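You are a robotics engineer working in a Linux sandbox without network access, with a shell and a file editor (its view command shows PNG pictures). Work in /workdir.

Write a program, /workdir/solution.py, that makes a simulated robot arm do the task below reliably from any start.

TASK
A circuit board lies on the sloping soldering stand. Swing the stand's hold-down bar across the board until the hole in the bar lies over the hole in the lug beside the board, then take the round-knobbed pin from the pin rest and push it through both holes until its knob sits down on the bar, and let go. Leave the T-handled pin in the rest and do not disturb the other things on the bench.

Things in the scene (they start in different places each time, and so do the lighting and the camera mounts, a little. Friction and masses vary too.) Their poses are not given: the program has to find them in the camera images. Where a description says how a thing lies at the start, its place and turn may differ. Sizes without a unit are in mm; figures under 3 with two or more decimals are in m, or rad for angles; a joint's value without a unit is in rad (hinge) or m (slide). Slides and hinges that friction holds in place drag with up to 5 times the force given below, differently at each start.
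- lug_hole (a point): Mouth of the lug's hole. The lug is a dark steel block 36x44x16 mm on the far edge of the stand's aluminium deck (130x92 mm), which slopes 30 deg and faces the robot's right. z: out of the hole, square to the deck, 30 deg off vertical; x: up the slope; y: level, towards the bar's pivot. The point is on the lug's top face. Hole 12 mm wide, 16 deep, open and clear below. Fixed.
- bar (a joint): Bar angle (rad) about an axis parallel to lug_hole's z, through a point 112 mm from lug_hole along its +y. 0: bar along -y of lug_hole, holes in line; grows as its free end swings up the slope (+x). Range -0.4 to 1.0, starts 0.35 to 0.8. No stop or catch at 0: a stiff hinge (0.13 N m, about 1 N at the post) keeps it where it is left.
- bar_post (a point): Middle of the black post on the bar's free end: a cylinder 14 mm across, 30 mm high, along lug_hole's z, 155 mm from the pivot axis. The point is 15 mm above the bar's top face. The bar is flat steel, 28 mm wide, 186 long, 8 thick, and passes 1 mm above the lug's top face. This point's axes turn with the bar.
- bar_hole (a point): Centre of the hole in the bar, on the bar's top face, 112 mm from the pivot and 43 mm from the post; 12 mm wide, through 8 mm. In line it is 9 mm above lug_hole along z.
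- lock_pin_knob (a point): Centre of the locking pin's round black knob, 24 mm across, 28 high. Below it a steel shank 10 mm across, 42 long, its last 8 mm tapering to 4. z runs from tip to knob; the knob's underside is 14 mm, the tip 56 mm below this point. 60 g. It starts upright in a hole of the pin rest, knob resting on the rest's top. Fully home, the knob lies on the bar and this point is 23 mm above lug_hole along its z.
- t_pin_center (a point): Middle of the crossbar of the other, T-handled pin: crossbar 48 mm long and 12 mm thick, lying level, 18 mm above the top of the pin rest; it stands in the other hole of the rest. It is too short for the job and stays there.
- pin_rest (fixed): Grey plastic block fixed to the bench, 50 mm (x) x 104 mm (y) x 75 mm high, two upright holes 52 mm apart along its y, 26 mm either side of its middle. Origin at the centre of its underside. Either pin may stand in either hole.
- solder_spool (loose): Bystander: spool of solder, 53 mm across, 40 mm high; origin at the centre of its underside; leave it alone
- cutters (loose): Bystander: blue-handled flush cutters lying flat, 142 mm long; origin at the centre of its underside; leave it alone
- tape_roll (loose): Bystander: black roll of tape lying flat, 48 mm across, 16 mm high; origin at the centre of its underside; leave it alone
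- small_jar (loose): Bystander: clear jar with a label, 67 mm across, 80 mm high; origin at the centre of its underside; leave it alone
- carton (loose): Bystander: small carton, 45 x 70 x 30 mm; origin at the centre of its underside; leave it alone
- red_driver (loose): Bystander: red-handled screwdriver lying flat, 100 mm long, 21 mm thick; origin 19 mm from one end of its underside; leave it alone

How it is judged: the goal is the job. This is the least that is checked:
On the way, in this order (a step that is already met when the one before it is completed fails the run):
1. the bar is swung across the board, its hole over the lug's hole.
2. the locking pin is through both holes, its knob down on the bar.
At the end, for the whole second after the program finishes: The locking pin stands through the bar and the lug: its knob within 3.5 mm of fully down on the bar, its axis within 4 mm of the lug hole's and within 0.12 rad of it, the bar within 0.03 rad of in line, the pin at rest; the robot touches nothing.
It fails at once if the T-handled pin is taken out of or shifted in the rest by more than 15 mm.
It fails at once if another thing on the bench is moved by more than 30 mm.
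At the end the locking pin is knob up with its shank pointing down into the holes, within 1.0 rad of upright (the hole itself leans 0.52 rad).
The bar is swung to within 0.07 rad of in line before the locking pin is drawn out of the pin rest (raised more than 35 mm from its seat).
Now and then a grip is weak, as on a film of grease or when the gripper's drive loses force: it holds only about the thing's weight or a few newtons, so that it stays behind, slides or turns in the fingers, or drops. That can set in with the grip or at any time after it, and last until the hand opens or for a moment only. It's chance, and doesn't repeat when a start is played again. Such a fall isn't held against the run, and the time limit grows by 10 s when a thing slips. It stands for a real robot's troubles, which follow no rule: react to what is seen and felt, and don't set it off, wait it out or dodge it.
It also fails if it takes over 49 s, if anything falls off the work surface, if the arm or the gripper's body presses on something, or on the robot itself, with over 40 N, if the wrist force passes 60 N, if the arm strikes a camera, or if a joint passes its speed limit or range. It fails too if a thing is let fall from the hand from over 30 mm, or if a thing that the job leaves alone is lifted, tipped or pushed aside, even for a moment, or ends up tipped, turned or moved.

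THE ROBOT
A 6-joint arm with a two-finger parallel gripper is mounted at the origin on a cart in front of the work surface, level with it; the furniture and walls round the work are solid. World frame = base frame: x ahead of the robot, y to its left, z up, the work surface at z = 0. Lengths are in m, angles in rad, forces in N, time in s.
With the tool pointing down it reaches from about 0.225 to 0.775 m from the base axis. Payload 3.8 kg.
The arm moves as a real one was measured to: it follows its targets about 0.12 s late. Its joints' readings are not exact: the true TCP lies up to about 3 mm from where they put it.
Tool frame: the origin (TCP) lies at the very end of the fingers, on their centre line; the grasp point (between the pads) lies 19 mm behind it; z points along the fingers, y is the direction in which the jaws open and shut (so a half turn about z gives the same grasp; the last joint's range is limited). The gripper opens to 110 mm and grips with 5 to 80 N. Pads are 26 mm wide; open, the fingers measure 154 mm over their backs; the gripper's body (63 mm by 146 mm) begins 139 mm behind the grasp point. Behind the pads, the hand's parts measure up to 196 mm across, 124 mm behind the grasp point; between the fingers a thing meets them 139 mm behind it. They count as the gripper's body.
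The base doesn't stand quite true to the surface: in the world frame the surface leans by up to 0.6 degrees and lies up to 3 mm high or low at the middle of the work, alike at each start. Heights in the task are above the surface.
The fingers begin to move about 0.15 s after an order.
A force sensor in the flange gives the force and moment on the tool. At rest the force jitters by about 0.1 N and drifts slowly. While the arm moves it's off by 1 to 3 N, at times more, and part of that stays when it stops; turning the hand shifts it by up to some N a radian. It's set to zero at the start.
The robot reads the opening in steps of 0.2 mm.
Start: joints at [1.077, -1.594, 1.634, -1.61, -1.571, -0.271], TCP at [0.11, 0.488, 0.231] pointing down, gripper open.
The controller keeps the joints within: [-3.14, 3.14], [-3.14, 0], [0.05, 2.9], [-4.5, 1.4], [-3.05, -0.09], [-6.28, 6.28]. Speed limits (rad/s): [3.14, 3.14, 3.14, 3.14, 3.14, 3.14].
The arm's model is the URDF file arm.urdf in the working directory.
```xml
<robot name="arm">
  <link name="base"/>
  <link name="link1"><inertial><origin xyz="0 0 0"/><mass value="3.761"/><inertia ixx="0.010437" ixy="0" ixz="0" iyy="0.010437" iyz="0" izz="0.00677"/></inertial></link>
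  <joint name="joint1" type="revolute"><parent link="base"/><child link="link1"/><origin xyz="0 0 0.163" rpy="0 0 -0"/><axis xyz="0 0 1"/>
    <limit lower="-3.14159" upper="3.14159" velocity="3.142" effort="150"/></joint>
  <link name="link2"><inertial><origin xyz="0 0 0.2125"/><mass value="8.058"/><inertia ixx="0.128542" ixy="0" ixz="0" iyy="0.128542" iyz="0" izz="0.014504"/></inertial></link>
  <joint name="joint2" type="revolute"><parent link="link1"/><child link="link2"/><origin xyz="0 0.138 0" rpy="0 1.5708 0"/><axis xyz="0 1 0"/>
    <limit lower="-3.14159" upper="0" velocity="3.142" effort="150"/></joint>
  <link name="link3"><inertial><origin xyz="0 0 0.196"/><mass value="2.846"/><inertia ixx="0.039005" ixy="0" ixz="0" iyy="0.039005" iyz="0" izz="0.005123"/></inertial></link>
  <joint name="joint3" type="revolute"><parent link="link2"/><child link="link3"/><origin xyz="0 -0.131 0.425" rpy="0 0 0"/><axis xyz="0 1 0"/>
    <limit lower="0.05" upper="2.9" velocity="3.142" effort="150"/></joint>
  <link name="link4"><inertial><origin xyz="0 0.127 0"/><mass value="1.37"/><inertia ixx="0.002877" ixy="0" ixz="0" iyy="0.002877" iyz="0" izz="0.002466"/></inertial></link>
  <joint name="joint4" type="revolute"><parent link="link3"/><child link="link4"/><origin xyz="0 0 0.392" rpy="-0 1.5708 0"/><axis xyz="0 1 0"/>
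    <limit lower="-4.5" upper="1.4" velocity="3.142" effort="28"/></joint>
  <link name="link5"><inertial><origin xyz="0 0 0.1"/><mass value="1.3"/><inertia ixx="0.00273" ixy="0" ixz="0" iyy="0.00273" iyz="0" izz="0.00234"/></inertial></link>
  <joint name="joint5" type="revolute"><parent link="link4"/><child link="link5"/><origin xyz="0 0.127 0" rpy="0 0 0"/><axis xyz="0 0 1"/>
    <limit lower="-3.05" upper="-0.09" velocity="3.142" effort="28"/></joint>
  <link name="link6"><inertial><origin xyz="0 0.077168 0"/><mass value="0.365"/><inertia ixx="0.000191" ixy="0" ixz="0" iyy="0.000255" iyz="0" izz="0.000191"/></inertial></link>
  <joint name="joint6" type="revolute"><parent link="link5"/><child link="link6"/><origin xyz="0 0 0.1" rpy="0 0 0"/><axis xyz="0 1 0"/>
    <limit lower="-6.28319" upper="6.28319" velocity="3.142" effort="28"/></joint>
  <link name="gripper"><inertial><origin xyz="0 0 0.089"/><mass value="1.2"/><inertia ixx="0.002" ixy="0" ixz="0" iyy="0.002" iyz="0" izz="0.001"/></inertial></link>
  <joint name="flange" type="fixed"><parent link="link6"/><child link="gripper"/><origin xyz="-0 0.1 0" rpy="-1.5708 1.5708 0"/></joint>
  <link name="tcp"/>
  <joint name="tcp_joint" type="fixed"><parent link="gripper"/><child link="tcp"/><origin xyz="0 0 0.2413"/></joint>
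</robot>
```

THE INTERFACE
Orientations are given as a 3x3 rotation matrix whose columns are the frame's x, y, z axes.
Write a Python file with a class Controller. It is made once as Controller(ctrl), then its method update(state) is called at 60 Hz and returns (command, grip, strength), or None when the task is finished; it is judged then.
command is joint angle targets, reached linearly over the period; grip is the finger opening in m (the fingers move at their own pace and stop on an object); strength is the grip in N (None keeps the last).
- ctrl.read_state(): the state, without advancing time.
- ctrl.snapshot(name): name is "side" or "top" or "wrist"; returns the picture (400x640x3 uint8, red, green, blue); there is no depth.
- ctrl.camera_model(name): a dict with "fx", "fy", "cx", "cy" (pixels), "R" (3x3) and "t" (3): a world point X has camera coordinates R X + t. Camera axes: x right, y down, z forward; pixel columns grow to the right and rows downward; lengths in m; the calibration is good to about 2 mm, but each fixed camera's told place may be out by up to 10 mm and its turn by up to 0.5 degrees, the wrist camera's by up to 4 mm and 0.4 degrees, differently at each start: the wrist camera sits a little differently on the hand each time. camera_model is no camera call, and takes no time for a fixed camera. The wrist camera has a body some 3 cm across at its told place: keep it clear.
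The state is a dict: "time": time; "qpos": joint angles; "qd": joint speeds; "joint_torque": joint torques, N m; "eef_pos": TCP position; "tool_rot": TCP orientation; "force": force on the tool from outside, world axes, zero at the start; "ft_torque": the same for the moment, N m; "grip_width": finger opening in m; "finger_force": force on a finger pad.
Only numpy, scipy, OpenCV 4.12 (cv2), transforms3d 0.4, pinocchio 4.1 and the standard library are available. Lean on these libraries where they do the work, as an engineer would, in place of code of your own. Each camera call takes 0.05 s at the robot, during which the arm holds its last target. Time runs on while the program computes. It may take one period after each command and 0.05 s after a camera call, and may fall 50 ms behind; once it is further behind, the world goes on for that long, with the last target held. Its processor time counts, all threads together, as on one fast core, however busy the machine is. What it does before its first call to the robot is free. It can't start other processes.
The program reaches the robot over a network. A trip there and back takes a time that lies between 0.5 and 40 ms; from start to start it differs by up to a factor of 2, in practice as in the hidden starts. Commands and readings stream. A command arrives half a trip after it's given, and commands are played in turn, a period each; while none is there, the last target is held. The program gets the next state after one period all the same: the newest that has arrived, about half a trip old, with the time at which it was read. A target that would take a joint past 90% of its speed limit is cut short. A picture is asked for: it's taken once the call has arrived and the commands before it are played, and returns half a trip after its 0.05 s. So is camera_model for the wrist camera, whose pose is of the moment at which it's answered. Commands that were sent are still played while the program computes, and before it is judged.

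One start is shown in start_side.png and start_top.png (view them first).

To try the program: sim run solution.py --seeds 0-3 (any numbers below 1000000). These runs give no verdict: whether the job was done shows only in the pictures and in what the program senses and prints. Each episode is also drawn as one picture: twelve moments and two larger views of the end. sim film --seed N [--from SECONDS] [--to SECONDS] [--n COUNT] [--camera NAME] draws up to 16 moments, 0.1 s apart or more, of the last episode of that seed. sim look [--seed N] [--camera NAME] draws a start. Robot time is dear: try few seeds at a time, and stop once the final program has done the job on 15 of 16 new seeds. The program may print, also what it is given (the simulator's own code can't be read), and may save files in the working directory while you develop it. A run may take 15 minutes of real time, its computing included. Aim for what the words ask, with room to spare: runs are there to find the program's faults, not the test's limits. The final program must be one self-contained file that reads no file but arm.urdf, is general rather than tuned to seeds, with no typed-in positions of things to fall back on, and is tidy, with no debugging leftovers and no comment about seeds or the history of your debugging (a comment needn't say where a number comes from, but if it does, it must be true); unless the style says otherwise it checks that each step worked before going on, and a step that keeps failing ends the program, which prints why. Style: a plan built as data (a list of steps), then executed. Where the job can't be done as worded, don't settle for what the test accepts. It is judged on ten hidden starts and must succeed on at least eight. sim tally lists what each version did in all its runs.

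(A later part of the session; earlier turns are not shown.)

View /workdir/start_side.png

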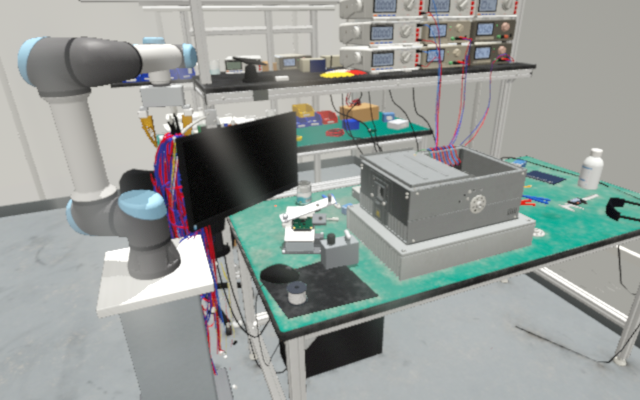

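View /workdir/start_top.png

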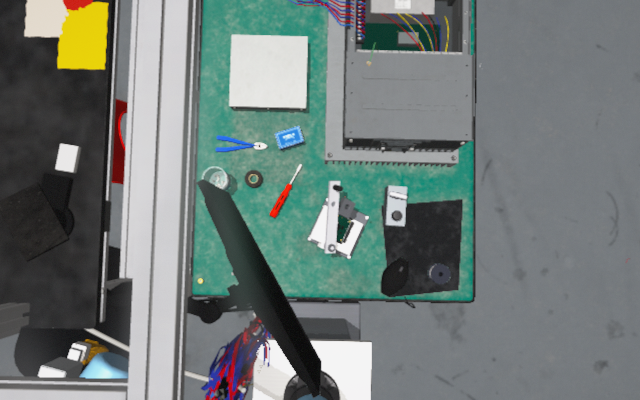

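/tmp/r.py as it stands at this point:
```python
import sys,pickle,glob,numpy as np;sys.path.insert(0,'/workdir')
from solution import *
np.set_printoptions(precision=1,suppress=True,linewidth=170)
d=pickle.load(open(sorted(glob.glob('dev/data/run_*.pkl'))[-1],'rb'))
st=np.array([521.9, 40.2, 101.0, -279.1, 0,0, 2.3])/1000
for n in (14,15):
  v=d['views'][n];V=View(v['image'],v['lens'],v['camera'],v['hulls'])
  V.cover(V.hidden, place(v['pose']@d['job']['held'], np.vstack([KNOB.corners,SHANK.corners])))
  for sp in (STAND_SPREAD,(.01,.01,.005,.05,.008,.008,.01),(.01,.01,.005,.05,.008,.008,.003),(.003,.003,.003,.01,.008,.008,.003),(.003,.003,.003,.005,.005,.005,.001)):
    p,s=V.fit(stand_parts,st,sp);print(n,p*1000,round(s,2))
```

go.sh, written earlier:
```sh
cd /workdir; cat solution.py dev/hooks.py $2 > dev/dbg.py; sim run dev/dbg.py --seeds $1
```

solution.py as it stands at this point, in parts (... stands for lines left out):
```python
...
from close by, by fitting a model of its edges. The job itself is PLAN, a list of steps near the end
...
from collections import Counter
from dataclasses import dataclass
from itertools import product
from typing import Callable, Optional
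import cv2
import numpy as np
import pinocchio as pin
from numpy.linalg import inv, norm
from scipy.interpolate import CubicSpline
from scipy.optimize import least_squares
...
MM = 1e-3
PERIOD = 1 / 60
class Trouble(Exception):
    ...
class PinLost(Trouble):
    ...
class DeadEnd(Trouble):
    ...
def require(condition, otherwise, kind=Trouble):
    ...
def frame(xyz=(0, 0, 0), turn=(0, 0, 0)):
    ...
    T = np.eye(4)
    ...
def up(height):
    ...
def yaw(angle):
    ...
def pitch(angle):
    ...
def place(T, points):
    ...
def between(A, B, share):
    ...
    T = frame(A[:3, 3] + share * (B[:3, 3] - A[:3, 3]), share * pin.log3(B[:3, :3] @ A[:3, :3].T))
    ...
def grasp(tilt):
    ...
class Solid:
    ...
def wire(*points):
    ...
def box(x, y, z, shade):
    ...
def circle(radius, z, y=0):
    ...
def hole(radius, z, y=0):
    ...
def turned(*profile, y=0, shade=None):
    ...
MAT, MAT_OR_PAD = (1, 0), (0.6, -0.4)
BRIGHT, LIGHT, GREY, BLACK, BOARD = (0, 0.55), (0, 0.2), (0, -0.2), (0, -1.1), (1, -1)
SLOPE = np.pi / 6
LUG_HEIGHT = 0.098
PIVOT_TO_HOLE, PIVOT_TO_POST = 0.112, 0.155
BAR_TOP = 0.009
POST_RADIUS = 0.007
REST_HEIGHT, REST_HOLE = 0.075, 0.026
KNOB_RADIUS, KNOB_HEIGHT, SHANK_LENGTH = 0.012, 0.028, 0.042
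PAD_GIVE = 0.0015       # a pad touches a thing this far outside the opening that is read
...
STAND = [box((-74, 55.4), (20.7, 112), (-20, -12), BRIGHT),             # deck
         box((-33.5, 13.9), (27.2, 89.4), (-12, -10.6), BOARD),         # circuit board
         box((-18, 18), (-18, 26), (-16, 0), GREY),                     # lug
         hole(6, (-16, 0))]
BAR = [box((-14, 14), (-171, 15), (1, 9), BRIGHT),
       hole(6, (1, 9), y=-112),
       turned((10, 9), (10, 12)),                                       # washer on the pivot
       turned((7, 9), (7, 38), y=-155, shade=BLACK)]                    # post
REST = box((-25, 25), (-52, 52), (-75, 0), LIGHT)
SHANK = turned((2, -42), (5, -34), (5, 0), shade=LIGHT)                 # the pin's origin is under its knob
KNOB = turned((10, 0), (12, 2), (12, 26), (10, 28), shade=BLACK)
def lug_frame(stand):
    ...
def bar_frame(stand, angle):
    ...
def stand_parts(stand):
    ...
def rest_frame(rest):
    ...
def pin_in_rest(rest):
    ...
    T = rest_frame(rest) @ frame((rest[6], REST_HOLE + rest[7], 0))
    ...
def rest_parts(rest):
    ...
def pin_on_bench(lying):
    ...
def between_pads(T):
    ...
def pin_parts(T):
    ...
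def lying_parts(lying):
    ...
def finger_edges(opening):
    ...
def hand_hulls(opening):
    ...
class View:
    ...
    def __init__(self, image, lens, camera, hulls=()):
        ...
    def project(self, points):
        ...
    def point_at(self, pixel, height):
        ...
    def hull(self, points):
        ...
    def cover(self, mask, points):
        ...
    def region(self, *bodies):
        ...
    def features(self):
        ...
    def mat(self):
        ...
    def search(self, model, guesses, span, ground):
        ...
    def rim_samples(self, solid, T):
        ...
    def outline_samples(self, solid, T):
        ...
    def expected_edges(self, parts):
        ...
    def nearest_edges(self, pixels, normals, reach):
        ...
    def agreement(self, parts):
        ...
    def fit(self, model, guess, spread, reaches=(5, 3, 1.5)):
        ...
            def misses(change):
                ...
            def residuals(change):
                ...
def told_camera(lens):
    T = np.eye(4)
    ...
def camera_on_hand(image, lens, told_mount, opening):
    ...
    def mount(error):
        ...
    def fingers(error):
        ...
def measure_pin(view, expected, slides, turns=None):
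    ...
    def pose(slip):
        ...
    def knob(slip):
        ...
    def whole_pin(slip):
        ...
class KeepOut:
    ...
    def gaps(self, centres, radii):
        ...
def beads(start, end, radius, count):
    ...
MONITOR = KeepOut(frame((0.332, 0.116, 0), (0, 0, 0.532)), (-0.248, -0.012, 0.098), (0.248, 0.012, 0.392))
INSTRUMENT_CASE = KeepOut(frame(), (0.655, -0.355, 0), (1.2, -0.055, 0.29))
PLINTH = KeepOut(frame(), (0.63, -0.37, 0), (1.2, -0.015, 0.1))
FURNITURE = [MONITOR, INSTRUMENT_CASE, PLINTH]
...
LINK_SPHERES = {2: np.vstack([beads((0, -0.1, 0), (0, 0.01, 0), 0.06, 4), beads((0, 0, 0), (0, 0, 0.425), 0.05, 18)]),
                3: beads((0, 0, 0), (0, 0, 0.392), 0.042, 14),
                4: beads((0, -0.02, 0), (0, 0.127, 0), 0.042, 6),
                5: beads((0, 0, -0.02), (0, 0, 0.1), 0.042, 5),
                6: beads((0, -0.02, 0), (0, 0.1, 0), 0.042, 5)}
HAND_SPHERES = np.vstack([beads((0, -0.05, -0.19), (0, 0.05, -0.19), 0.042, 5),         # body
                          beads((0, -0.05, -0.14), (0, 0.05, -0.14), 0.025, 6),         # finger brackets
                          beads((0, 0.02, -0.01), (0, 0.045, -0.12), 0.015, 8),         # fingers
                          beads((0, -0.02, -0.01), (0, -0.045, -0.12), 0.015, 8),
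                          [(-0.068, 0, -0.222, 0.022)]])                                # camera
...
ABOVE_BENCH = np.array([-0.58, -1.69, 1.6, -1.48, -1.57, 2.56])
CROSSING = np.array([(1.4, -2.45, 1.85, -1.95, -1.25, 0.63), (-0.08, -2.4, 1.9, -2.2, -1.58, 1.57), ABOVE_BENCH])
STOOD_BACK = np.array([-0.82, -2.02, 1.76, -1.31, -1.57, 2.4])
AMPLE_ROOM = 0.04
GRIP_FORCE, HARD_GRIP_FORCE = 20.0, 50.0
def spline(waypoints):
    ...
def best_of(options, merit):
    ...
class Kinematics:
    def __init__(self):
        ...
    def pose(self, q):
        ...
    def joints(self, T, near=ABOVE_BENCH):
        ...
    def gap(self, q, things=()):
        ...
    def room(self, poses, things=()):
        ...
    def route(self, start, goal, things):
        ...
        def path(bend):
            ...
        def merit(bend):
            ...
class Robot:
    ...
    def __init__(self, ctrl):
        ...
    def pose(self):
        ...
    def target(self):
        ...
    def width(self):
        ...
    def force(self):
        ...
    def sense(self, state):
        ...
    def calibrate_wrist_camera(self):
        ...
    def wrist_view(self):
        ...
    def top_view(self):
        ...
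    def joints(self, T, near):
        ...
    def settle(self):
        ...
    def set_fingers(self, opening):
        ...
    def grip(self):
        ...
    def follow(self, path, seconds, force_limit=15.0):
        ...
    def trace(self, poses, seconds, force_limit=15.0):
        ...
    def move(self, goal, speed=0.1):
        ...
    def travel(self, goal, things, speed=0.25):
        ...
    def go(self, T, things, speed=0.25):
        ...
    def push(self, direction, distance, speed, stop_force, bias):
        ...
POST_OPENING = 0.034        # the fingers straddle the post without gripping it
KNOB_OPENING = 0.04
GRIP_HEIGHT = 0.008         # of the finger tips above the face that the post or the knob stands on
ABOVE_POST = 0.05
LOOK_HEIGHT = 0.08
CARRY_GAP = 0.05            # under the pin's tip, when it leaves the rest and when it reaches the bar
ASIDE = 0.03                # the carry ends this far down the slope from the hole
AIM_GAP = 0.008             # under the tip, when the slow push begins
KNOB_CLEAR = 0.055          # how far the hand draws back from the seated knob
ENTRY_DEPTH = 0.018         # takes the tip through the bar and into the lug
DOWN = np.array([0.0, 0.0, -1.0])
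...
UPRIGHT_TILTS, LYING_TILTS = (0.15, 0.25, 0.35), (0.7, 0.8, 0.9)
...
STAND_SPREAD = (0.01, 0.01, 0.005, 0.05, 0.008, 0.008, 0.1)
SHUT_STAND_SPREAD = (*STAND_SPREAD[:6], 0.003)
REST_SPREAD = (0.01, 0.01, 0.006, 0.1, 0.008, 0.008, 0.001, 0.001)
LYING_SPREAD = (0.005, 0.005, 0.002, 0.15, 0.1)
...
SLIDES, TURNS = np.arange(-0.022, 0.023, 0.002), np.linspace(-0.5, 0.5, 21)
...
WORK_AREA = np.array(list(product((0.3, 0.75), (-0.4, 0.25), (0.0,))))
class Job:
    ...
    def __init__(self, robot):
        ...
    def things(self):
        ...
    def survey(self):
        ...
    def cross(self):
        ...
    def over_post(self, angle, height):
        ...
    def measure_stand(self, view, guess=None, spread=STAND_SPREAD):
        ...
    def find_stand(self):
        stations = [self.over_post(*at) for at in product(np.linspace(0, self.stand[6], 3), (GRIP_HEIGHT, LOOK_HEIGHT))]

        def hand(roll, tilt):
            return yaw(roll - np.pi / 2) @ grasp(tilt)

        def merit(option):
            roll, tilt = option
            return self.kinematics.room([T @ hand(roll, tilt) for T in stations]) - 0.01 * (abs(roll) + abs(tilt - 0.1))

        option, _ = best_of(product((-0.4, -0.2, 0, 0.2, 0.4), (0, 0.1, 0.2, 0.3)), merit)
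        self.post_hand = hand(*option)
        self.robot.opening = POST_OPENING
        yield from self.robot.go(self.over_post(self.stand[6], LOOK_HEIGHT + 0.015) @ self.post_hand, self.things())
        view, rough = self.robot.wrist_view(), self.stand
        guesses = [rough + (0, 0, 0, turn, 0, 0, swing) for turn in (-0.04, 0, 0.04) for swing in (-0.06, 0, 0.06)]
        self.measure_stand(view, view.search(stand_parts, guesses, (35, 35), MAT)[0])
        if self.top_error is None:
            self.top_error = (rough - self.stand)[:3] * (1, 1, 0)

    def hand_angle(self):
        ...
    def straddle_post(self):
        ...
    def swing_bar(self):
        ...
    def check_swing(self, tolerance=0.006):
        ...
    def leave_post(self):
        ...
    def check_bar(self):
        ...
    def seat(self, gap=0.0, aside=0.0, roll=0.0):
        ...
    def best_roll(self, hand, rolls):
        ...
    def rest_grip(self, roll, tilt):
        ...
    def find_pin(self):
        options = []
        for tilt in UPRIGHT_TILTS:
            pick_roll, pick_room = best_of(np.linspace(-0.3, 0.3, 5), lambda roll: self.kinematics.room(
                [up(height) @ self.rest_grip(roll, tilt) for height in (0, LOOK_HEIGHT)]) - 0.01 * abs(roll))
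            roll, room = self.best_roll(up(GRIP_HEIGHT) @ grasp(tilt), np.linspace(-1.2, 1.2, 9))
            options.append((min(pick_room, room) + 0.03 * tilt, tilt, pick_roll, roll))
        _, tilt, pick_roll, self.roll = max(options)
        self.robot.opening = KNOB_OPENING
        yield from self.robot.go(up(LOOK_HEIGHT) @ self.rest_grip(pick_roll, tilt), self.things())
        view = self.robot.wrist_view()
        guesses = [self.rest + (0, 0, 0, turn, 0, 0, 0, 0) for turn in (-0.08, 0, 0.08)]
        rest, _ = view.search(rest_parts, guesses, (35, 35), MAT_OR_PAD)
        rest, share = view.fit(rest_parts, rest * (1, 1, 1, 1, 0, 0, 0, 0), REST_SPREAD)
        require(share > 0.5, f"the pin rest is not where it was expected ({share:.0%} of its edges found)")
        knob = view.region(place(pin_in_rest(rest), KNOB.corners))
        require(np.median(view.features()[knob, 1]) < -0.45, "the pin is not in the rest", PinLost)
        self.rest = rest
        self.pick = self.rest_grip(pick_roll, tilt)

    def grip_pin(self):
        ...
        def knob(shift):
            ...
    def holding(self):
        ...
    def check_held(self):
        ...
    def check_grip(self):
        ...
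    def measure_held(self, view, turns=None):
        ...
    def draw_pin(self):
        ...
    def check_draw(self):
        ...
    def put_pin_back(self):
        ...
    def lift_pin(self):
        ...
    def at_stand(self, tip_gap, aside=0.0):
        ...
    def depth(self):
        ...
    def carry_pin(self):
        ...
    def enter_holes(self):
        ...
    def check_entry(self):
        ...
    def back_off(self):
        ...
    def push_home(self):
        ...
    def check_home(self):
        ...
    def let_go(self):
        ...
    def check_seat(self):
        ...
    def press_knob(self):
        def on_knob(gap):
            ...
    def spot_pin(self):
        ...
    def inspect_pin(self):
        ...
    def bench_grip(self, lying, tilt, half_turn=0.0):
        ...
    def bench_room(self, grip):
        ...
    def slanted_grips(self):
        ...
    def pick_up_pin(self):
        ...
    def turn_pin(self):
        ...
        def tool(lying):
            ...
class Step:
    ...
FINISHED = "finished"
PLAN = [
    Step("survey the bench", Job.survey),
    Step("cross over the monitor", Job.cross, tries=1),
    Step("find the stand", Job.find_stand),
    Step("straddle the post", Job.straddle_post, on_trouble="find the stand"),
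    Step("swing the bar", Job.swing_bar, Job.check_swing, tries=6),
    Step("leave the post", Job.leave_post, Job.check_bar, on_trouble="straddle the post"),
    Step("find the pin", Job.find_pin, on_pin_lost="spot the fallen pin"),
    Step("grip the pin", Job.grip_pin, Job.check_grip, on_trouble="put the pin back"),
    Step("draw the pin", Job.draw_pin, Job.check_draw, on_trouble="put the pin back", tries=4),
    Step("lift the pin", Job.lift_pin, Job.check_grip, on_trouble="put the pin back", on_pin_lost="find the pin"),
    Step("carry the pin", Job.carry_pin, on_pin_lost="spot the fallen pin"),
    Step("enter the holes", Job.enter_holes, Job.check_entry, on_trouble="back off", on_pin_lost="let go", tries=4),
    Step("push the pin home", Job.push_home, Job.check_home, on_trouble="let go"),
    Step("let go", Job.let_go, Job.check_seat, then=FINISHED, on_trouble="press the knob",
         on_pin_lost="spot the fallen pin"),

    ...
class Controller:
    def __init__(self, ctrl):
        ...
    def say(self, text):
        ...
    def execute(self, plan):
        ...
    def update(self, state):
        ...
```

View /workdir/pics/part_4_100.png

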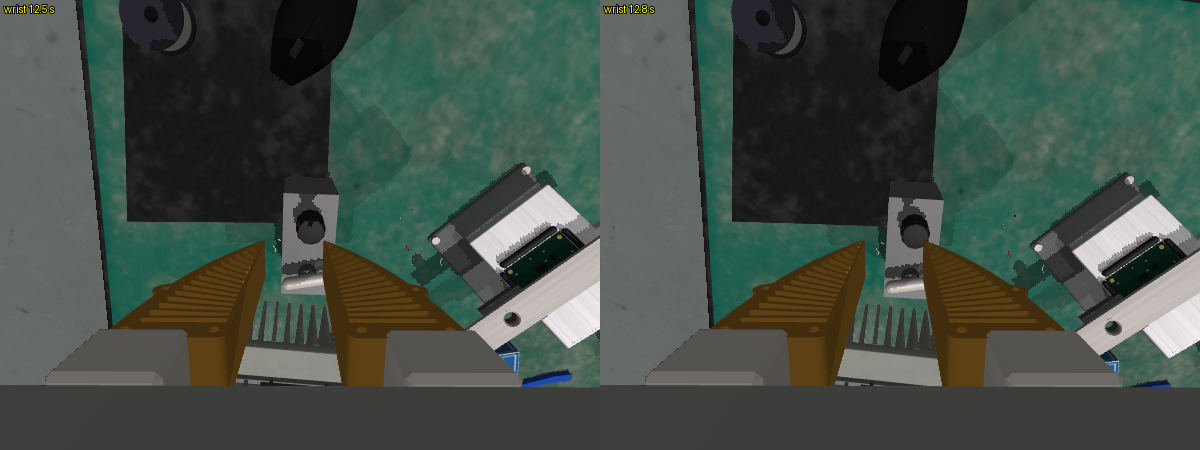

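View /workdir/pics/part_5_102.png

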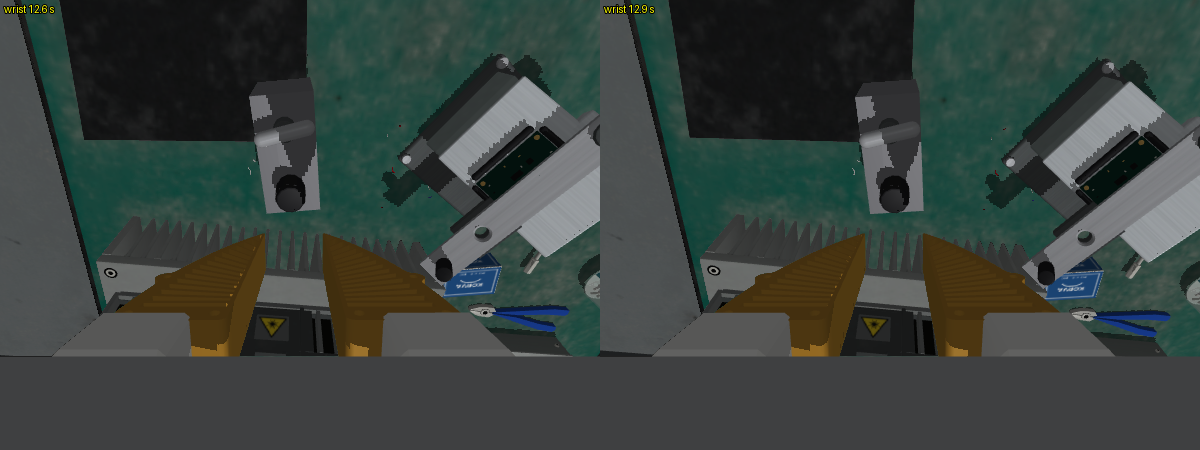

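```bash
cd /workdir && cat > /tmp/r.py <<'E'
import sys,pickle,glob,numpy as np;sys.path.insert(0,'/workdir')
from solution import *
np.set_printoptions(precision=2,suppress=True,linewidth=170)
tiles=[]
for f in sorted(glob.glob('dev/data/run_*.pkl')):
  try:d=pickle.load(open(f,'rb'))
  except Exception as e: print(f,e);continue
  rest=d['job'].get('rest')
  if rest is None or len(rest)!=8: continue
  for n,v in enumerate(d['views']):
    if v['pose'] is None or not len(v['hulls']):continue
    k=pin_in_rest(rest)[:3,3];p=v['pose'][:3,3]
    if norm((p-k)[:2])<0.03 and 0.07<p[2]-k[2]<0.11 and v['width']>0.03:
      V=View(v['image'],v['lens'],v['camera'],v['hulls'])
      r,s=V.fit(rest_parts,rest*(1,1,1,1,0,0,0,0),REST_SPREAD)
      a=V.agreement([(KNOB,pin_in_rest(r))])
      r2=r+(0,0,0,np.pi,0,0,0,0)
      r2f,s2=V.fit(rest_parts,r2*(1,1,1,1,0,0,0,0),REST_SPREAD)
      o=[V.agreement([(KNOB,pin_in_rest(r)@frame((x,y,0)))]) for x,y in ((.008,0),(-.008,0),(0,.008),(0,-.008))]
      kn=V.region(place(pin_in_rest(r),KNOB.corners));L=V.features()[kn,1]
      print(f[-13:],n,'share %.2f agree %.2f | other end share %.2f agree %.2f'%(s,a,s2,V.agreement([(KNOB,pin_in_rest(r2f))])),np.array(o),np.percentile(L,(15,50)))
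E
python3 /tmp/r.py
```

```text
218718926.pkl 6 share 0.99 agree 0.96 | other end share 0.73 agree 0.27 [0.3  0.26 0.26 0.36] [-1.2  -0.69]
219459582.pkl 5 share 0.86 agree 0.97 | other end share 0.59 agree 0.18 [0.31 0.33 0.28 0.3 ] [-1.2 -1. ]
219459582.pkl 6 share 0.88 agree 0.97 | other end share 0.59 agree 0.18 [0.3  0.34 0.26 0.25] [-1.2  -0.93]
219474910.pkl 6 share 0.95 agree 0.98 | other end share 0.75 agree 0.42 [0.22 0.24 0.19 0.26] [-0.76 -0.5 ]
219515733.pkl 5 share 1.00 agree 0.95 | other end share 0.75 agree 0.32 [0.28 0.3  0.15 0.22] [-1.2  -0.89]
219516710.pkl 5 share 0.98 agree 0.97 | other end share 0.74 agree 0.40 [0.35 0.26 0.2  0.21] [-0.98 -0.58]
219870425.pkl 5 share 0.86 agree 0.97 | other end share 0.61 agree 0.18 [0.31 0.32 0.27 0.27] [-1.2  -0.98]
219872658.pkl 5 share 0.98 agree 0.97 | other end share 0.73 agree 0.25 [0.36 0.44 0.33 0.3 ] [-1.2  -0.72]
219876562.pkl 7 share 0.97 agree 0.98 | other end share 0.69 agree 0.30 [0.43 0.18 0.29 0.29] [-1.19 -0.75]
219954042.pkl 5 share 0.99 agree 0.95 | other end share 0.72 agree 0.30 [0.26 0.31 0.15 0.19] [-1.2  -0.88]
219954042.pkl 7 share 1.00 agree 0.95 | other end share 0.75 agree 0.37 [0.27 0.3  0.18 0.24] [-1.2  -0.93]
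220157359.pkl 6 share 1.00 agree 0.96 | other end share 0.71 agree 0.32 [0.25 0.31 0.21 0.2 ] [-1.2  -1.05]
220276972.pkl 6 share 1.00 agree 0.96 | other end share 0.73 agree 0.35 [0.25 0.3  0.21 0.18] [-1.2  -1.05]
220276972.pkl 8 share 1.00 agree 0.97 | other end share 0.74 agree 0.36 [0.26 0.36 0.23 0.18] [-1.2  -1.12]
220276972.pkl 10 share 1.00 agree 0.96 | other end share 0.72 agree 0.32 [0.27 0.35 0.18 0.2 ] [-1.2 -1.1]
220550404.pkl 6 share 1.00 agree 0.96 | other end share 0.72 agree 0.33 [0.26 0.31 0.22 0.19] [-1.2  -1.06]
```

```bash
cd /workdir && python3 - <<'E'
s=open('solution.py').read()
old=s[s.index("        rest, _ = view.search(rest_parts, guesses, (35, 35), MAT_OR_PAD)"):s.index("        self.rest = rest\n        self.pick = self.rest_grip")]
new='''        rough, _ = view.search(rest_parts, guesses, (35, 35), MAT_OR_PAD)
        fits = [view.fit(rest_parts, (*rough[:3], rough[3] + end, 0, 0, 0, 0), REST_SPREAD) for end in (0, np.pi)]
        rest, share = max(fits, key=lambda fit: fit[1])
        require(share > 0.5, f"the pin rest is not where it was expected ({share:.0%} of its edges found)")
        require(view.agreement([(KNOB, pin_in_rest(rest))]) > 0.6, "the pin is not in the rest", PinLost)
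'''
s=s.replace(old,new)
s=s.replace('''            self.top_error = (rough - self.stand)[:3] * (1, 1, 0)
''','''            self.top_error = (rough - self.stand)[:3] * (1, 1, 0)
            self.rest[:3] -= self.top_error
''')
open('solution.py','w').write(s)
E
python3 dev/dry.py | awk '{print $NF}' | sort | uniq -c; bash dev/go.sh 100,102
```

```text
     40 done
seed 100: ran (25.36 s, 0.4 s of it while the program computed)
  peaks (forces smoothed over 0.04 s; joint_speed as a share of its limit): {'wrist_N': 11.06, 'joint_speed': 0.65}
  printed:
      0.0 > survey the bench
       t=0.0 view 0 fit fingers share 0.99 cpu 0.02 [1.4, -1.0, -0.8, 1.9, -1.6, -0.7]
       t=0.0 view 1 fit stand_parts share 0.96 cpu 0.02 [561.3, -15.9, 98.6, -695.8, -0.7, 1.2, 794.7]
      0.3 > cross over the monitor
      4.1 > find the stand
       view 2 search stand_parts 0.49 cpu 0.29 [0.57, -0.003, 0.099, -0.696, -0.001, 0.001, 0.795]
       t=5.6 view 2 fit stand_parts share 0.97 cpu 0.04 [567.4, -2.0, 101.8, -685.4, -3.8, -24.1, 788.0]
      5.6 > straddle the post
      7.1 > swing the bar
       t=9.9 view 3 fit stand_parts share 0.95 cpu 0.04 [565.7, -1.6, 100.7, -688.9, -14.5, -19.5, 4.3]
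      9.9 > leave the post
       t=11.2 view 4 fit stand_parts share 0.98 cpu 0.04 [565.6, -1.7, 101.2, -690.7, -15.0, -22.8, 5.3]
     11.2 > find the pin
       view 5 search rest_parts 0.56 cpu 0.07 [0.528, -0.2, 0.075, 1.641, 0.0, 0.0, 0.0, 0.0]
       t=12.7 view 5 fit rest_parts share 0.99 cpu 0.02 [524.3, -200.1, 81.1, 1659.4, -0.5, -10.5, 0.0, 0.0]
       t=12.7 view 5 fit rest_parts share 0.76 cpu 0.03 [524.0, -200.1, 81.8, 4801.7, 1.1, -2.8, 0.4, -1.1]
     12.7 > grip the pin
       t=14.7 view 6 fit knob share 1.00 cpu 0.00 [-0.1, 0.2]
     14.7 > draw the pin
       t=15.6 view 7 fit knob share 1.00 cpu 0.00 [0.3, -0.0, -0.7, -3.1]
          held moved [0.0, 0.0, 0.0] turn 0.000 roll 0.0 tilt 0.15
     15.6 > lift the pin
     16.5 > carry the pin
       t=17.8 view 8 fit knob share 1.00 cpu 0.01 [0.4, -0.1, -0.7, -3.8]
       t=17.8 view 8 fit whole_pin share 1.00 cpu 0.01 [0.6, -0.1, -1.2, -4.2]
          held moved [0.0, 0.0, 0.0] turn 0.000 roll 0.0 tilt 0.15
       t=17.8 view 8 fit stand_parts share 0.97 cpu 0.04 [565.7, -1.5, 101.6, -692.9, -15.0, -23.1, 5.4]
     17.8 > enter the holes
       t=20.4 view 9 fit knob share 0.96 cpu 0.00 [0.2, 0.1, -0.3, -2.4]
          held moved [0.0, 0.0, 0.0] turn 0.000 roll 0.0 tilt 0.15
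     20.4 > push the pin home
     22.5 > let go
       t=23.9 view 10 fit stand_parts share 0.92 cpu 0.02 [566.1, -1.1, 101.3, -686.2, -9.8, -18.3, 4.9]
       t=23.9 view 10 fit knob share 0.96 cpu 0.01 [0.1, 0.4, -0.8, -3.2]
     23.9 s  done: knob -0.8 mm above its seat, bar 0.005 rad out of line
       log dev/data/run_221026229.pkl
seed 102: ran (25.72 s, 0.35 s of it while the program computed)
  peaks (forces smoothed over 0.04 s; joint_speed as a share of its limit): {'wrist_N': 11.01, 'joint_speed': 0.65}
  printed:
      0.0 > survey the bench
       t=0.0 view 0 fit fingers share 0.99 cpu 0.02 [1.5, 4.1, -4.0, 2.7, -1.6, 3.4]
       t=0.0 view 1 fit stand_parts share 0.94 cpu 0.02 [568.0, -10.0, 98.8, -551.7, -0.7, 0.6, 661.9]
      0.3 > cross over the monitor
      4.1 > find the stand
       view 2 search stand_parts 0.65 cpu 0.27 [0.562, -0.015, 0.099, -0.512, -0.001, 0.001, 0.662]
       t=5.6 view 2 fit stand_parts share 0.93 cpu 0.04 [560.3, -17.2, 101.9, -540.0, -3.9, -16.5, 657.9]
      5.6 > straddle the post
      7.0 > swing the bar
       t=9.5 view 3 fit stand_parts share 0.95 cpu 0.04 [558.2, -17.1, 101.2, -545.0, -9.6, -21.1, 10.3]
      9.5 s  swing the bar: the bar is 0.010 rad out of line
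      9.5 > swing the bar
       t=10.3 view 4 fit stand_parts share 0.93 cpu 0.04 [558.0, -17.1, 101.3, -545.0, -9.9, -21.5, 1.0]
     10.3 > leave the post
       t=11.4 view 5 fit stand_parts share 0.96 cpu 0.04 [558.3, -17.1, 101.6, -544.6, -6.7, -22.3, 1.4]
     11.4 > find the pin
       view 6 search rest_parts 0.69 cpu 0.07 [0.52, -0.195, 0.075, -1.341, 0.0, 0.0, 0.0, 0.0]
       t=12.8 view 6 fit rest_parts share 0.91 cpu 0.03 [516.2, -196.0, 82.3, -1356.5, 1.2, -6.5, -0.0, -0.3]
       t=12.8 view 6 fit rest_parts share 0.74 cpu 0.04 [516.2, -195.9, 82.7, 1784.2, -0.5, -1.0, 2.1, -2.3]
     12.8 > grip the pin
       t=14.8 view 7 fit knob share 1.00 cpu 0.01 [-0.2, 0.2]
     14.8 > draw the pin
       t=15.7 view 8 fit knob share 1.00 cpu 0.00 [0.1, -0.1, -0.1, -0.9]
          held moved [0.0, 0.0, 0.0] turn 0.000 roll -0.3 tilt 0.35
     15.7 > lift the pin
     16.6 > carry the pin
       t=18.2 view 9 fit knob share 1.00 cpu 0.00 [0.2, -0.1, -0.3, -1.5]
       t=18.2 view 9 fit whole_pin share 1.00 cpu 0.00 [0.3, -0.3, -0.4, -13.8]
          held moved [0.0, 0.0, 0.0] turn 0.000 roll -0.3 tilt 0.35
       t=18.2 view 9 fit stand_parts share 0.96 cpu 0.02 [557.4, -15.6, 101.8, -540.9, -5.9, -16.5, 1.0]
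     18.2 > enter the holes
       t=20.8 view 10 fit knob share 0.96 cpu 0.01 [0.2, -0.1, -0.1, -1.2]
          held moved [0.0, 0.0, 0.0] turn 0.000 roll -0.3 tilt 0.35
     20.8 > push the pin home
     22.9 > let go
       t=24.3 view 11 fit stand_parts share 0.86 cpu 0.04 [557.8, -15.9, 101.8, -542.6, -4.7, -19.8, 4.0]
       t=24.3 view 11 fit knob share 1.00 cpu 0.01 [0.1, 0.1, -1.2, -2.3]
     24.3 s  done: knob -1.2 mm above its seat, bar 0.004 rad out of line
       log dev/data/run_221026011.pkl
seed 100 drawn, picture: /workdir/pics/film_27_100.png
seed 102 drawn, picture: /workdir/pics/film_27_102.png
2 run
```

```bash
cd /workdir && cat dev/top40.py; ls dev/looks | head -5; sim look --seed 200 --camera top
```

```bash
cd /workdir && sim run solution.py --seeds 104-107
```

```text
import sys,pickle,numpy as np,glob,os,time;os.chdir('/workdir');sys.path.insert(0,'/workdir')
from solution import *
np.set_printoptions(precision=3,suppress=True,linewidth=190)
D=[pickle.load(open(f,'rb')) for f in sorted(glob.glob('dev/data/p0_*.pkl'))][1];R=pickle.load(open('dev/data/coarse.pkl','rb'))
class C:
    def read_state(s):return D['state']
    def camera_model(s,n):return D[n][1]
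    def snapshot(s,n):return cv2.imread(f'dev/looks/{n}_{s.i}.png')[:,:,::-1]
for i in range(40):
    c=C();c.i=i;j=Job(Robot(c));t=time.process_time();list(j.survey());p,sh=j.first_view.fit(stand_parts,R[i][0],(0.01, 0.01, 0.001, 0.1, 0.002, 0.002, 0.1),reaches=(3,2,1.5));print(i,j.stand[[0,1,3,6]],(j.stand-p)[[0,1,3,6]],round(sh,2))
side_0.png
side_1.png
side_10.png
side_11.png
side_12.png
picture: /workdir/pics/look_138.png
```

```text
seed 104: ran (25.3 s, 0.22 s of it while the program computed)
  peaks (forces smoothed over 0.04 s; joint_speed as a share of its limit): {'wrist_N': 10.13, 'joint_speed': 0.65}
  printed:
      8.9 s  swing the bar: the bar is 0.011 rad out of line
     23.9 s  done: knob -0.2 mm above its seat, bar -0.003 rad out of line
seed 105: ran (25.45 s, 0.29 s of it while the program computed)
  peaks (forces smoothed over 0.04 s; joint_speed as a share of its limit): {'wrist_N': 9.01, 'joint_speed': 0.65}
  printed:
      9.4 s  swing the bar: the bar is 0.011 rad out of line
     24.1 s  done: knob -0.7 mm above its seat, bar -0.004 rad out of line
seed 106: ran (24.48 s, 0.34 s of it while the program computed)
  peaks (forces smoothed over 0.04 s; joint_speed as a share of its limit): {'wrist_N': 8.9, 'joint_speed': 0.65}
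  printed:
     23.1 s  done: knob 0.1 mm above its seat, bar 0.003 rad out of line
seed 107: ran (24.08 s, 0.29 s of it while the program computed)
  peaks (forces smoothed over 0.04 s; joint_speed as a share of its limit): {'wrist_N': 10.43, 'joint_speed': 0.65}
  printed:
     22.7 s  done: knob -0.8 mm above its seat, bar 0.006 rad out of line
seed 104 drawn, picture: /workdir/pics/film_31_104.png
seed 105 drawn, picture: /workdir/pics/film_31_105.png
seed 106 drawn, picture: /workdir/pics/film_31_106.png
seed 107 drawn, picture: /workdir/pics/film_31_107.png
4 run
```

```bash
cd /workdir && cat > dev/ends.py <<'E'
import cv2,sys,glob,numpy as np
tiles=[]
for s in sys.argv[1:]:
    f=sorted(glob.glob(f'/workdir/pics/film_*_{s}.png'),key=lambda p:int(p.split('_')[-2]))[-1]
    im=cv2.imread(f);w=im[675+80:675+380,100:500];t=im[675+130:675+330,600+150:600+450];t=cv2.resize(t,(450,300),interpolation=cv2.INTER_CUBIC)
    x=np.hstack([w,t]);cv2.putText(x,s,(5,20),0,0.7,(0,255,255),2);tiles.append(x)
cv2.imwrite('/tmp/e.png',np.vstack([np.hstack(tiles[i:i+2]) for i in range(0,len(tiles),2)]))
E
python3 dev/ends.py 104 105 106 107
```

View /tmp/e.png

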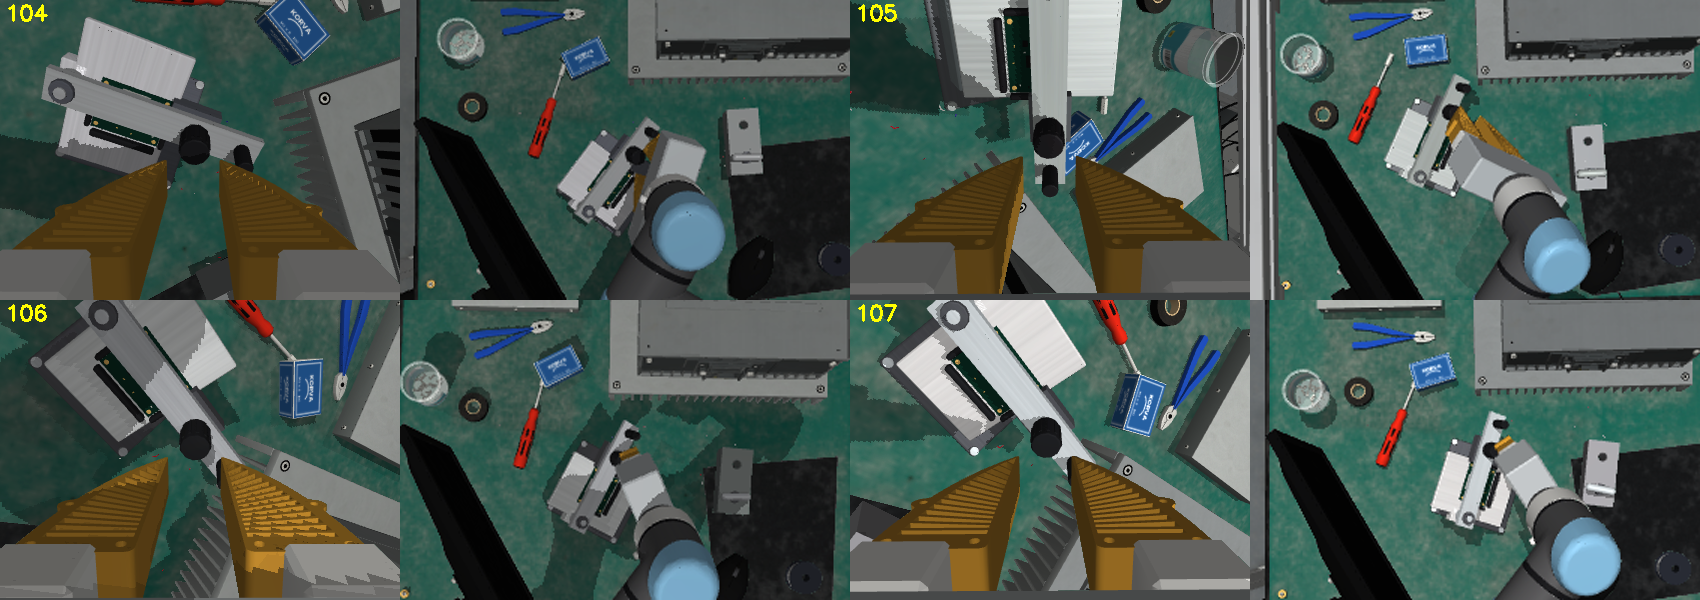

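```bash
cd /workdir && sim run solution.py --seeds 108-113
```

```text
seed 108: ran (24.37 s, 0.28 s of it while the program computed)
  peaks (forces smoothed over 0.04 s; joint_speed as a share of its limit): {'wrist_N': 10.0, 'joint_speed': 0.65}
  printed:
     23.0 s  done: knob -0.8 mm above its seat, bar 0.003 rad out of line
seed 109: ran (25.83 s, 0.3 s of it while the program computed)
  peaks (forces smoothed over 0.04 s; joint_speed as a share of its limit): {'wrist_N': 8.96, 'joint_speed': 0.65}
  printed:
      9.3 s  swing the bar: the bar is 0.010 rad out of line
     24.5 s  done: knob -0.0 mm above its seat, bar -0.004 rad out of line
seed 110: ran (26.17 s, 0.47 s of it while the program computed)
  peaks (forces smoothed over 0.04 s; joint_speed as a share of its limit): {'wrist_N': 7.52, 'joint_speed': 0.65}
  printed:
      9.5 s  swing the bar: the bar is 0.008 rad out of line
     24.8 s  done: knob -0.6 mm above its seat, bar -0.000 rad out of line
seed 111: ran (25.25 s, 0.49 s of it while the program computed)
  peaks (forces smoothed over 0.04 s; joint_speed as a share of its limit): {'wrist_N': 9.27, 'joint_speed': 0.65}
  printed:
     23.9 s  done: knob -0.2 mm above its seat, bar 0.006 rad out of line
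seed 112: ran (24.62 s, 0.38 s of it while the program computed)
  peaks (forces smoothed over 0.04 s; joint_speed as a share of its limit): {'wrist_N': 11.2, 'joint_speed': 0.65}
  printed:
     23.3 s  done: knob -1.3 mm above its seat, bar -0.001 rad out of line
seed 113: ran (23.88 s, 0.23 s of it while the program computed)
  peaks (forces smoothed over 0.04 s; joint_speed as a share of its limit): {'wrist_N': 9.04, 'joint_speed': 0.65}
  printed:
     22.5 s  done: knob -1.4 mm above its seat, bar 0.006 rad out of line
seed 108 drawn, picture: /workdir/pics/film_37_108.png
seed 109 drawn, picture: /workdir/pics/film_37_109.png
seed 110 drawn, picture: /workdir/pics/film_37_110.png
seed 111 drawn, picture: /workdir/pics/film_37_111.png
seed 112 drawn, picture: /workdir/pics/film_37_112.png
seed 113 drawn, picture: /workdir/pics/film_37_113.png
6 run
```

```bash
cd /workdir && sim run solution.py --seeds 114-119; python3 dev/ends.py 108 109 110 111 112 113
```

View /tmp/e.png

```text
seed 114: ran (24.42 s, 0.48 s of it while the program computed)
  peaks (forces smoothed over 0.04 s; joint_speed as a share of its limit): {'wrist_N': 9.47, 'joint_speed': 0.65}
  printed:
     23.1 s  done: knob -1.0 mm above its seat, bar 0.005 rad out of line
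seed 115: ran (24.47 s, 0.25 s of it while the program computed)
  peaks (forces smoothed over 0.04 s; joint_speed as a share of its limit): {'wrist_N': 9.49, 'joint_speed': 0.65}
  printed:
     23.1 s  done: knob -1.0 mm above its seat, bar 0.004 rad out of line
seed 116: ran (24.59 s, 0.33 s of it while the program computed)
  peaks (forces smoothed over 0.04 s; joint_speed as a share of its limit): {'wrist_N': 11.77, 'joint_speed': 0.65}
  printed:
     23.2 s  done: knob -0.7 mm above its seat, bar 0.008 rad out of line
seed 117: ran (24.25 s, 0.38 s of it while the program computed)
  peaks (forces smoothed over 0.04 s; joint_speed as a share of its limit): {'wrist_N': 11.27, 'joint_speed': 0.65}
  printed:
     22.9 s  done: knob -1.1 mm above its seat, bar 0.004 rad out of line
seed 118: ran (25.63 s, 0.3 s of it while the program computed)
  peaks (forces smoothed over 0.04 s; joint_speed as a share of its limit): {'wrist_N': 10.52, 'joint_speed': 0.65}
  printed:
      9.3 s  swing the bar: the bar is 0.008 rad out of line
     24.3 s  done: knob -2.1 mm above its seat, bar 0.005 rad out of line
seed 119: ran (29.65 s, 0.31 s of it while the program computed)
  peaks (forces smoothed over 0.04 s; joint_speed as a share of its limit): {'wrist_N': 9.64, 'joint_speed': 0.65}
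  printed:
      9.7 s  swing the bar: the bar is 0.006 rad out of line
     15.1 s  grip the pin: the grip has gone weak
     28.3 s  done: knob -2.1 mm above its seat, bar 0.002 rad out of line
seed 114 drawn, picture: /workdir/pics/film_43_114.png
seed 115 drawn, picture: /workdir/pics/film_43_115.png
seed 116 drawn, picture: /workdir/pics/film_43_116.png
seed 117 drawn, picture: /workdir/pics/film_43_117.png
seed 118 drawn, picture: /workdir/pics/film_43_118.png
seed 119 drawn, picture: /workdir/pics/film_43_119.png
6 run
```

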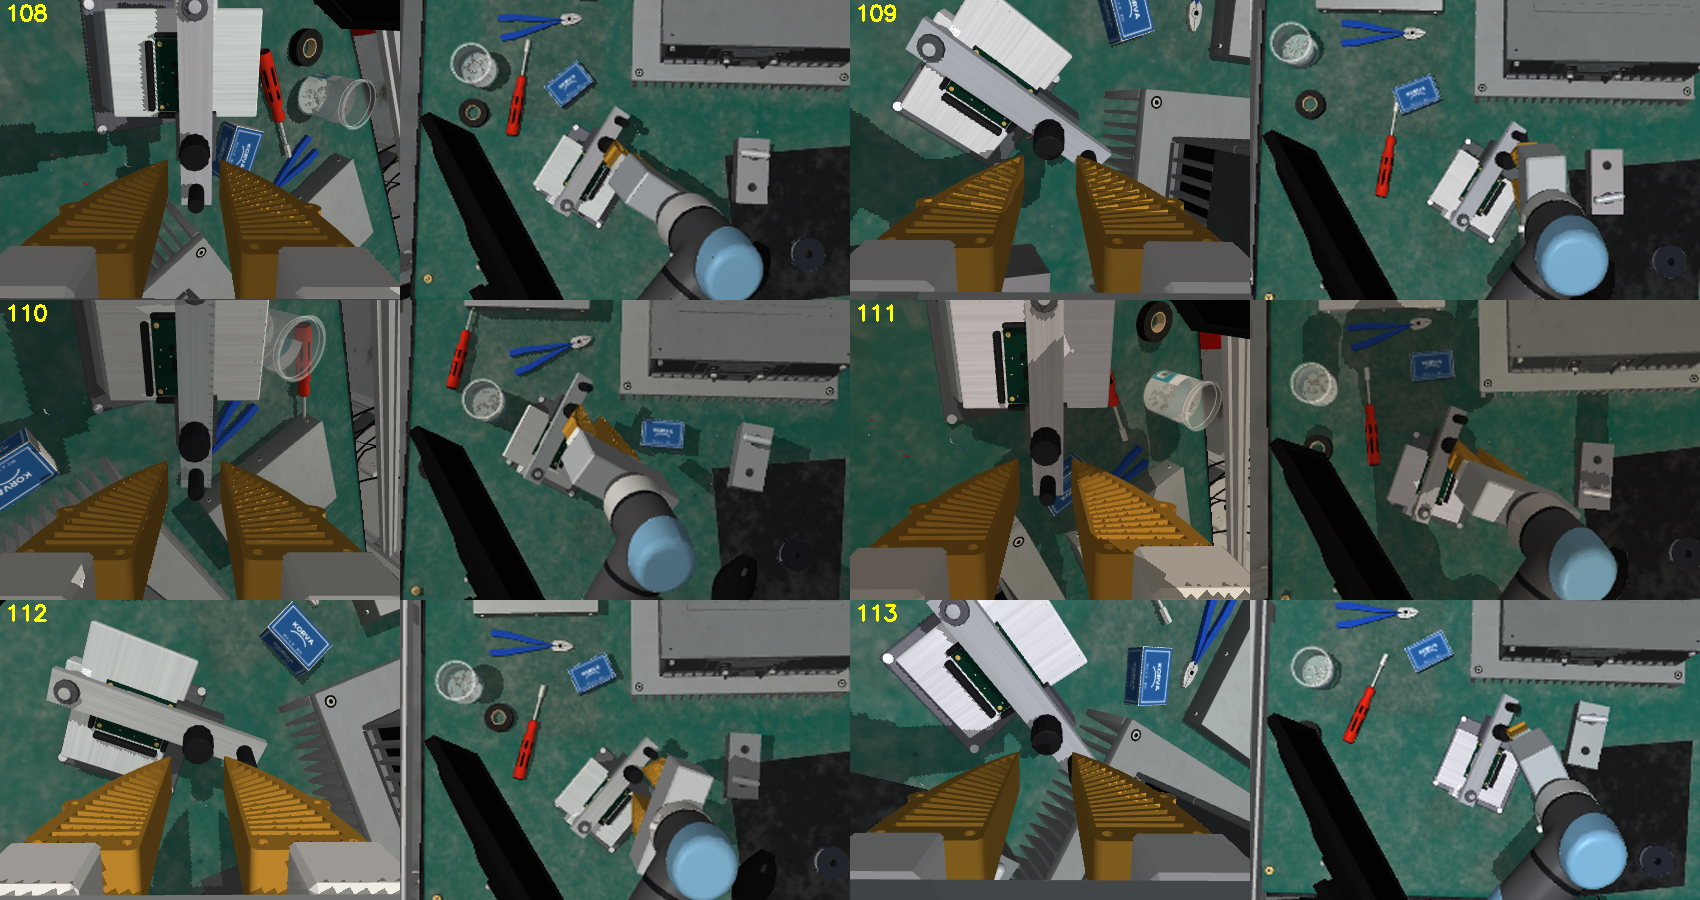

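```bash
cd /workdir && python3 dev/ends.py 114 115 116 117 118 119; sim tally | tail -6; grep -n -i -E "seed|debug|todo|print\(" solution.py
```

View /tmp/e.png

```text
version 10, dev/dbg.py: 1 runs, on seeds 8; peak wrist force 4 N, highest fall 84 mm, largest shift of a thing to be left alone 0 mm
version 11, dev/dbg.py: 1 runs, on seeds 8; peak wrist force 16 N, highest fall 26 mm, largest shift of a thing to be left alone 0 mm
version 12, dev/dbg.py: 1 runs, on seeds 8; peak wrist force 14 N, highest fall 29 mm, largest shift of a thing to be left alone 0 mm
version 13, solution.py: 4 runs, on seeds 100-103; peak wrist force 9 N, highest fall 0 mm, largest shift of a thing to be left alone 0 mm
version 14, dev/dbg.py: 2 runs, on seeds 100,102; peak wrist force 11 N, highest fall 0 mm, largest shift of a thing to be left alone 0 mm
version 15, solution.py as it stands: 16 runs, on seeds 104-119; peak wrist force 12 N, highest fall 0 mm, largest shift of a thing to be left alone 0 mm
1165:        print(f"{self.robot.state['time']:5.1f} s  {text}")
```

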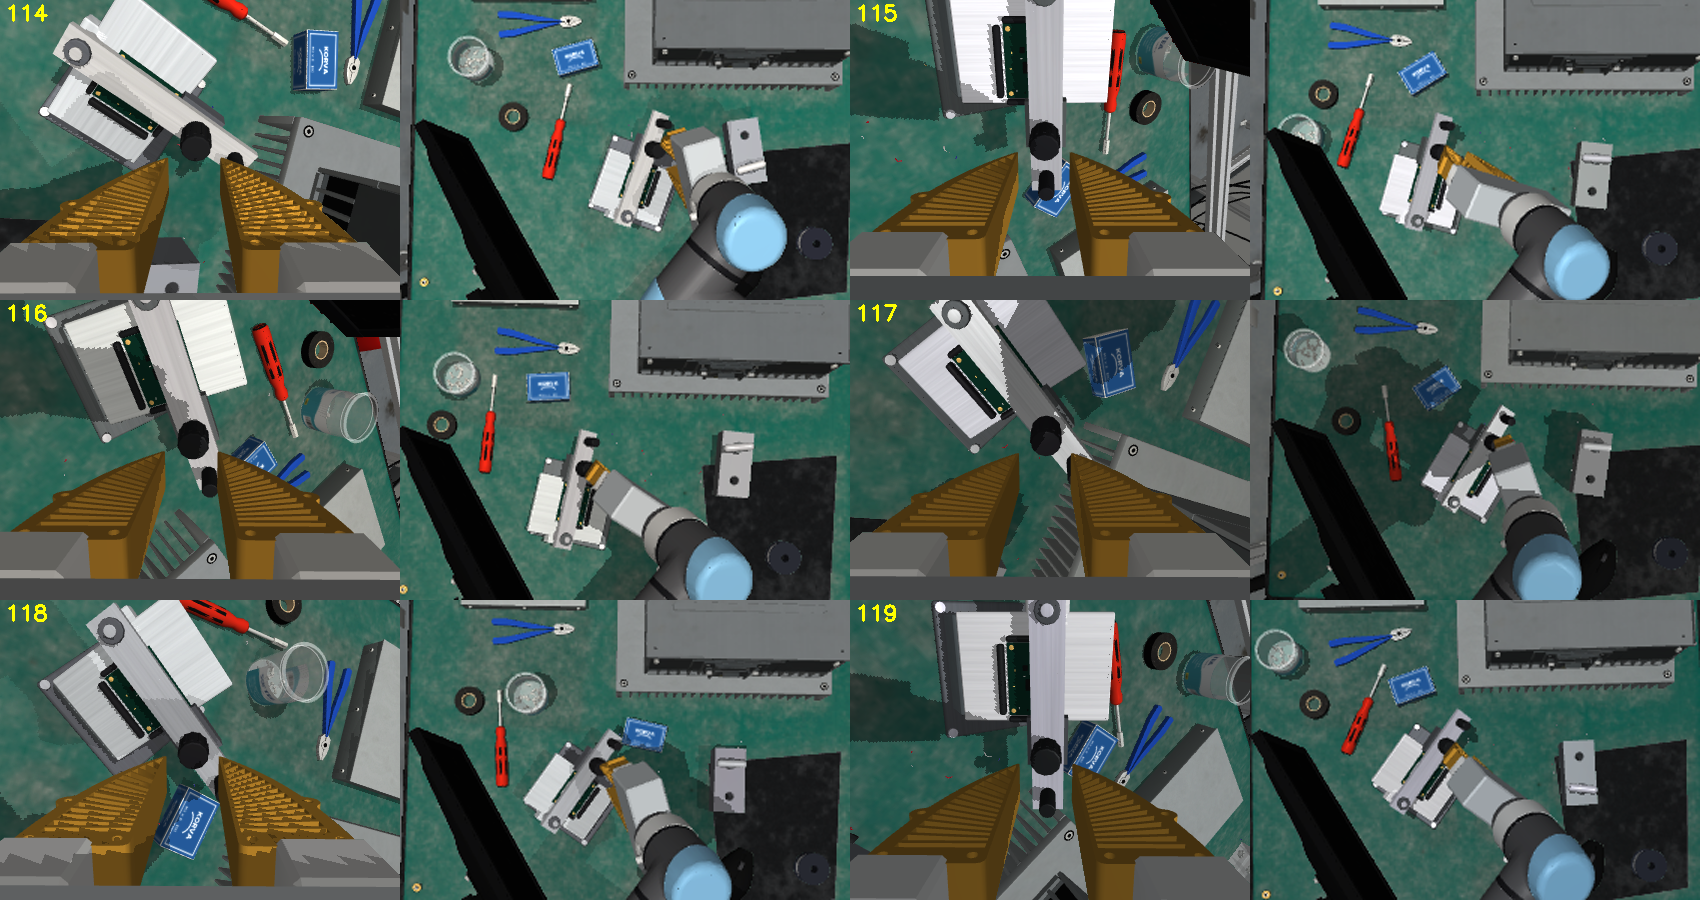

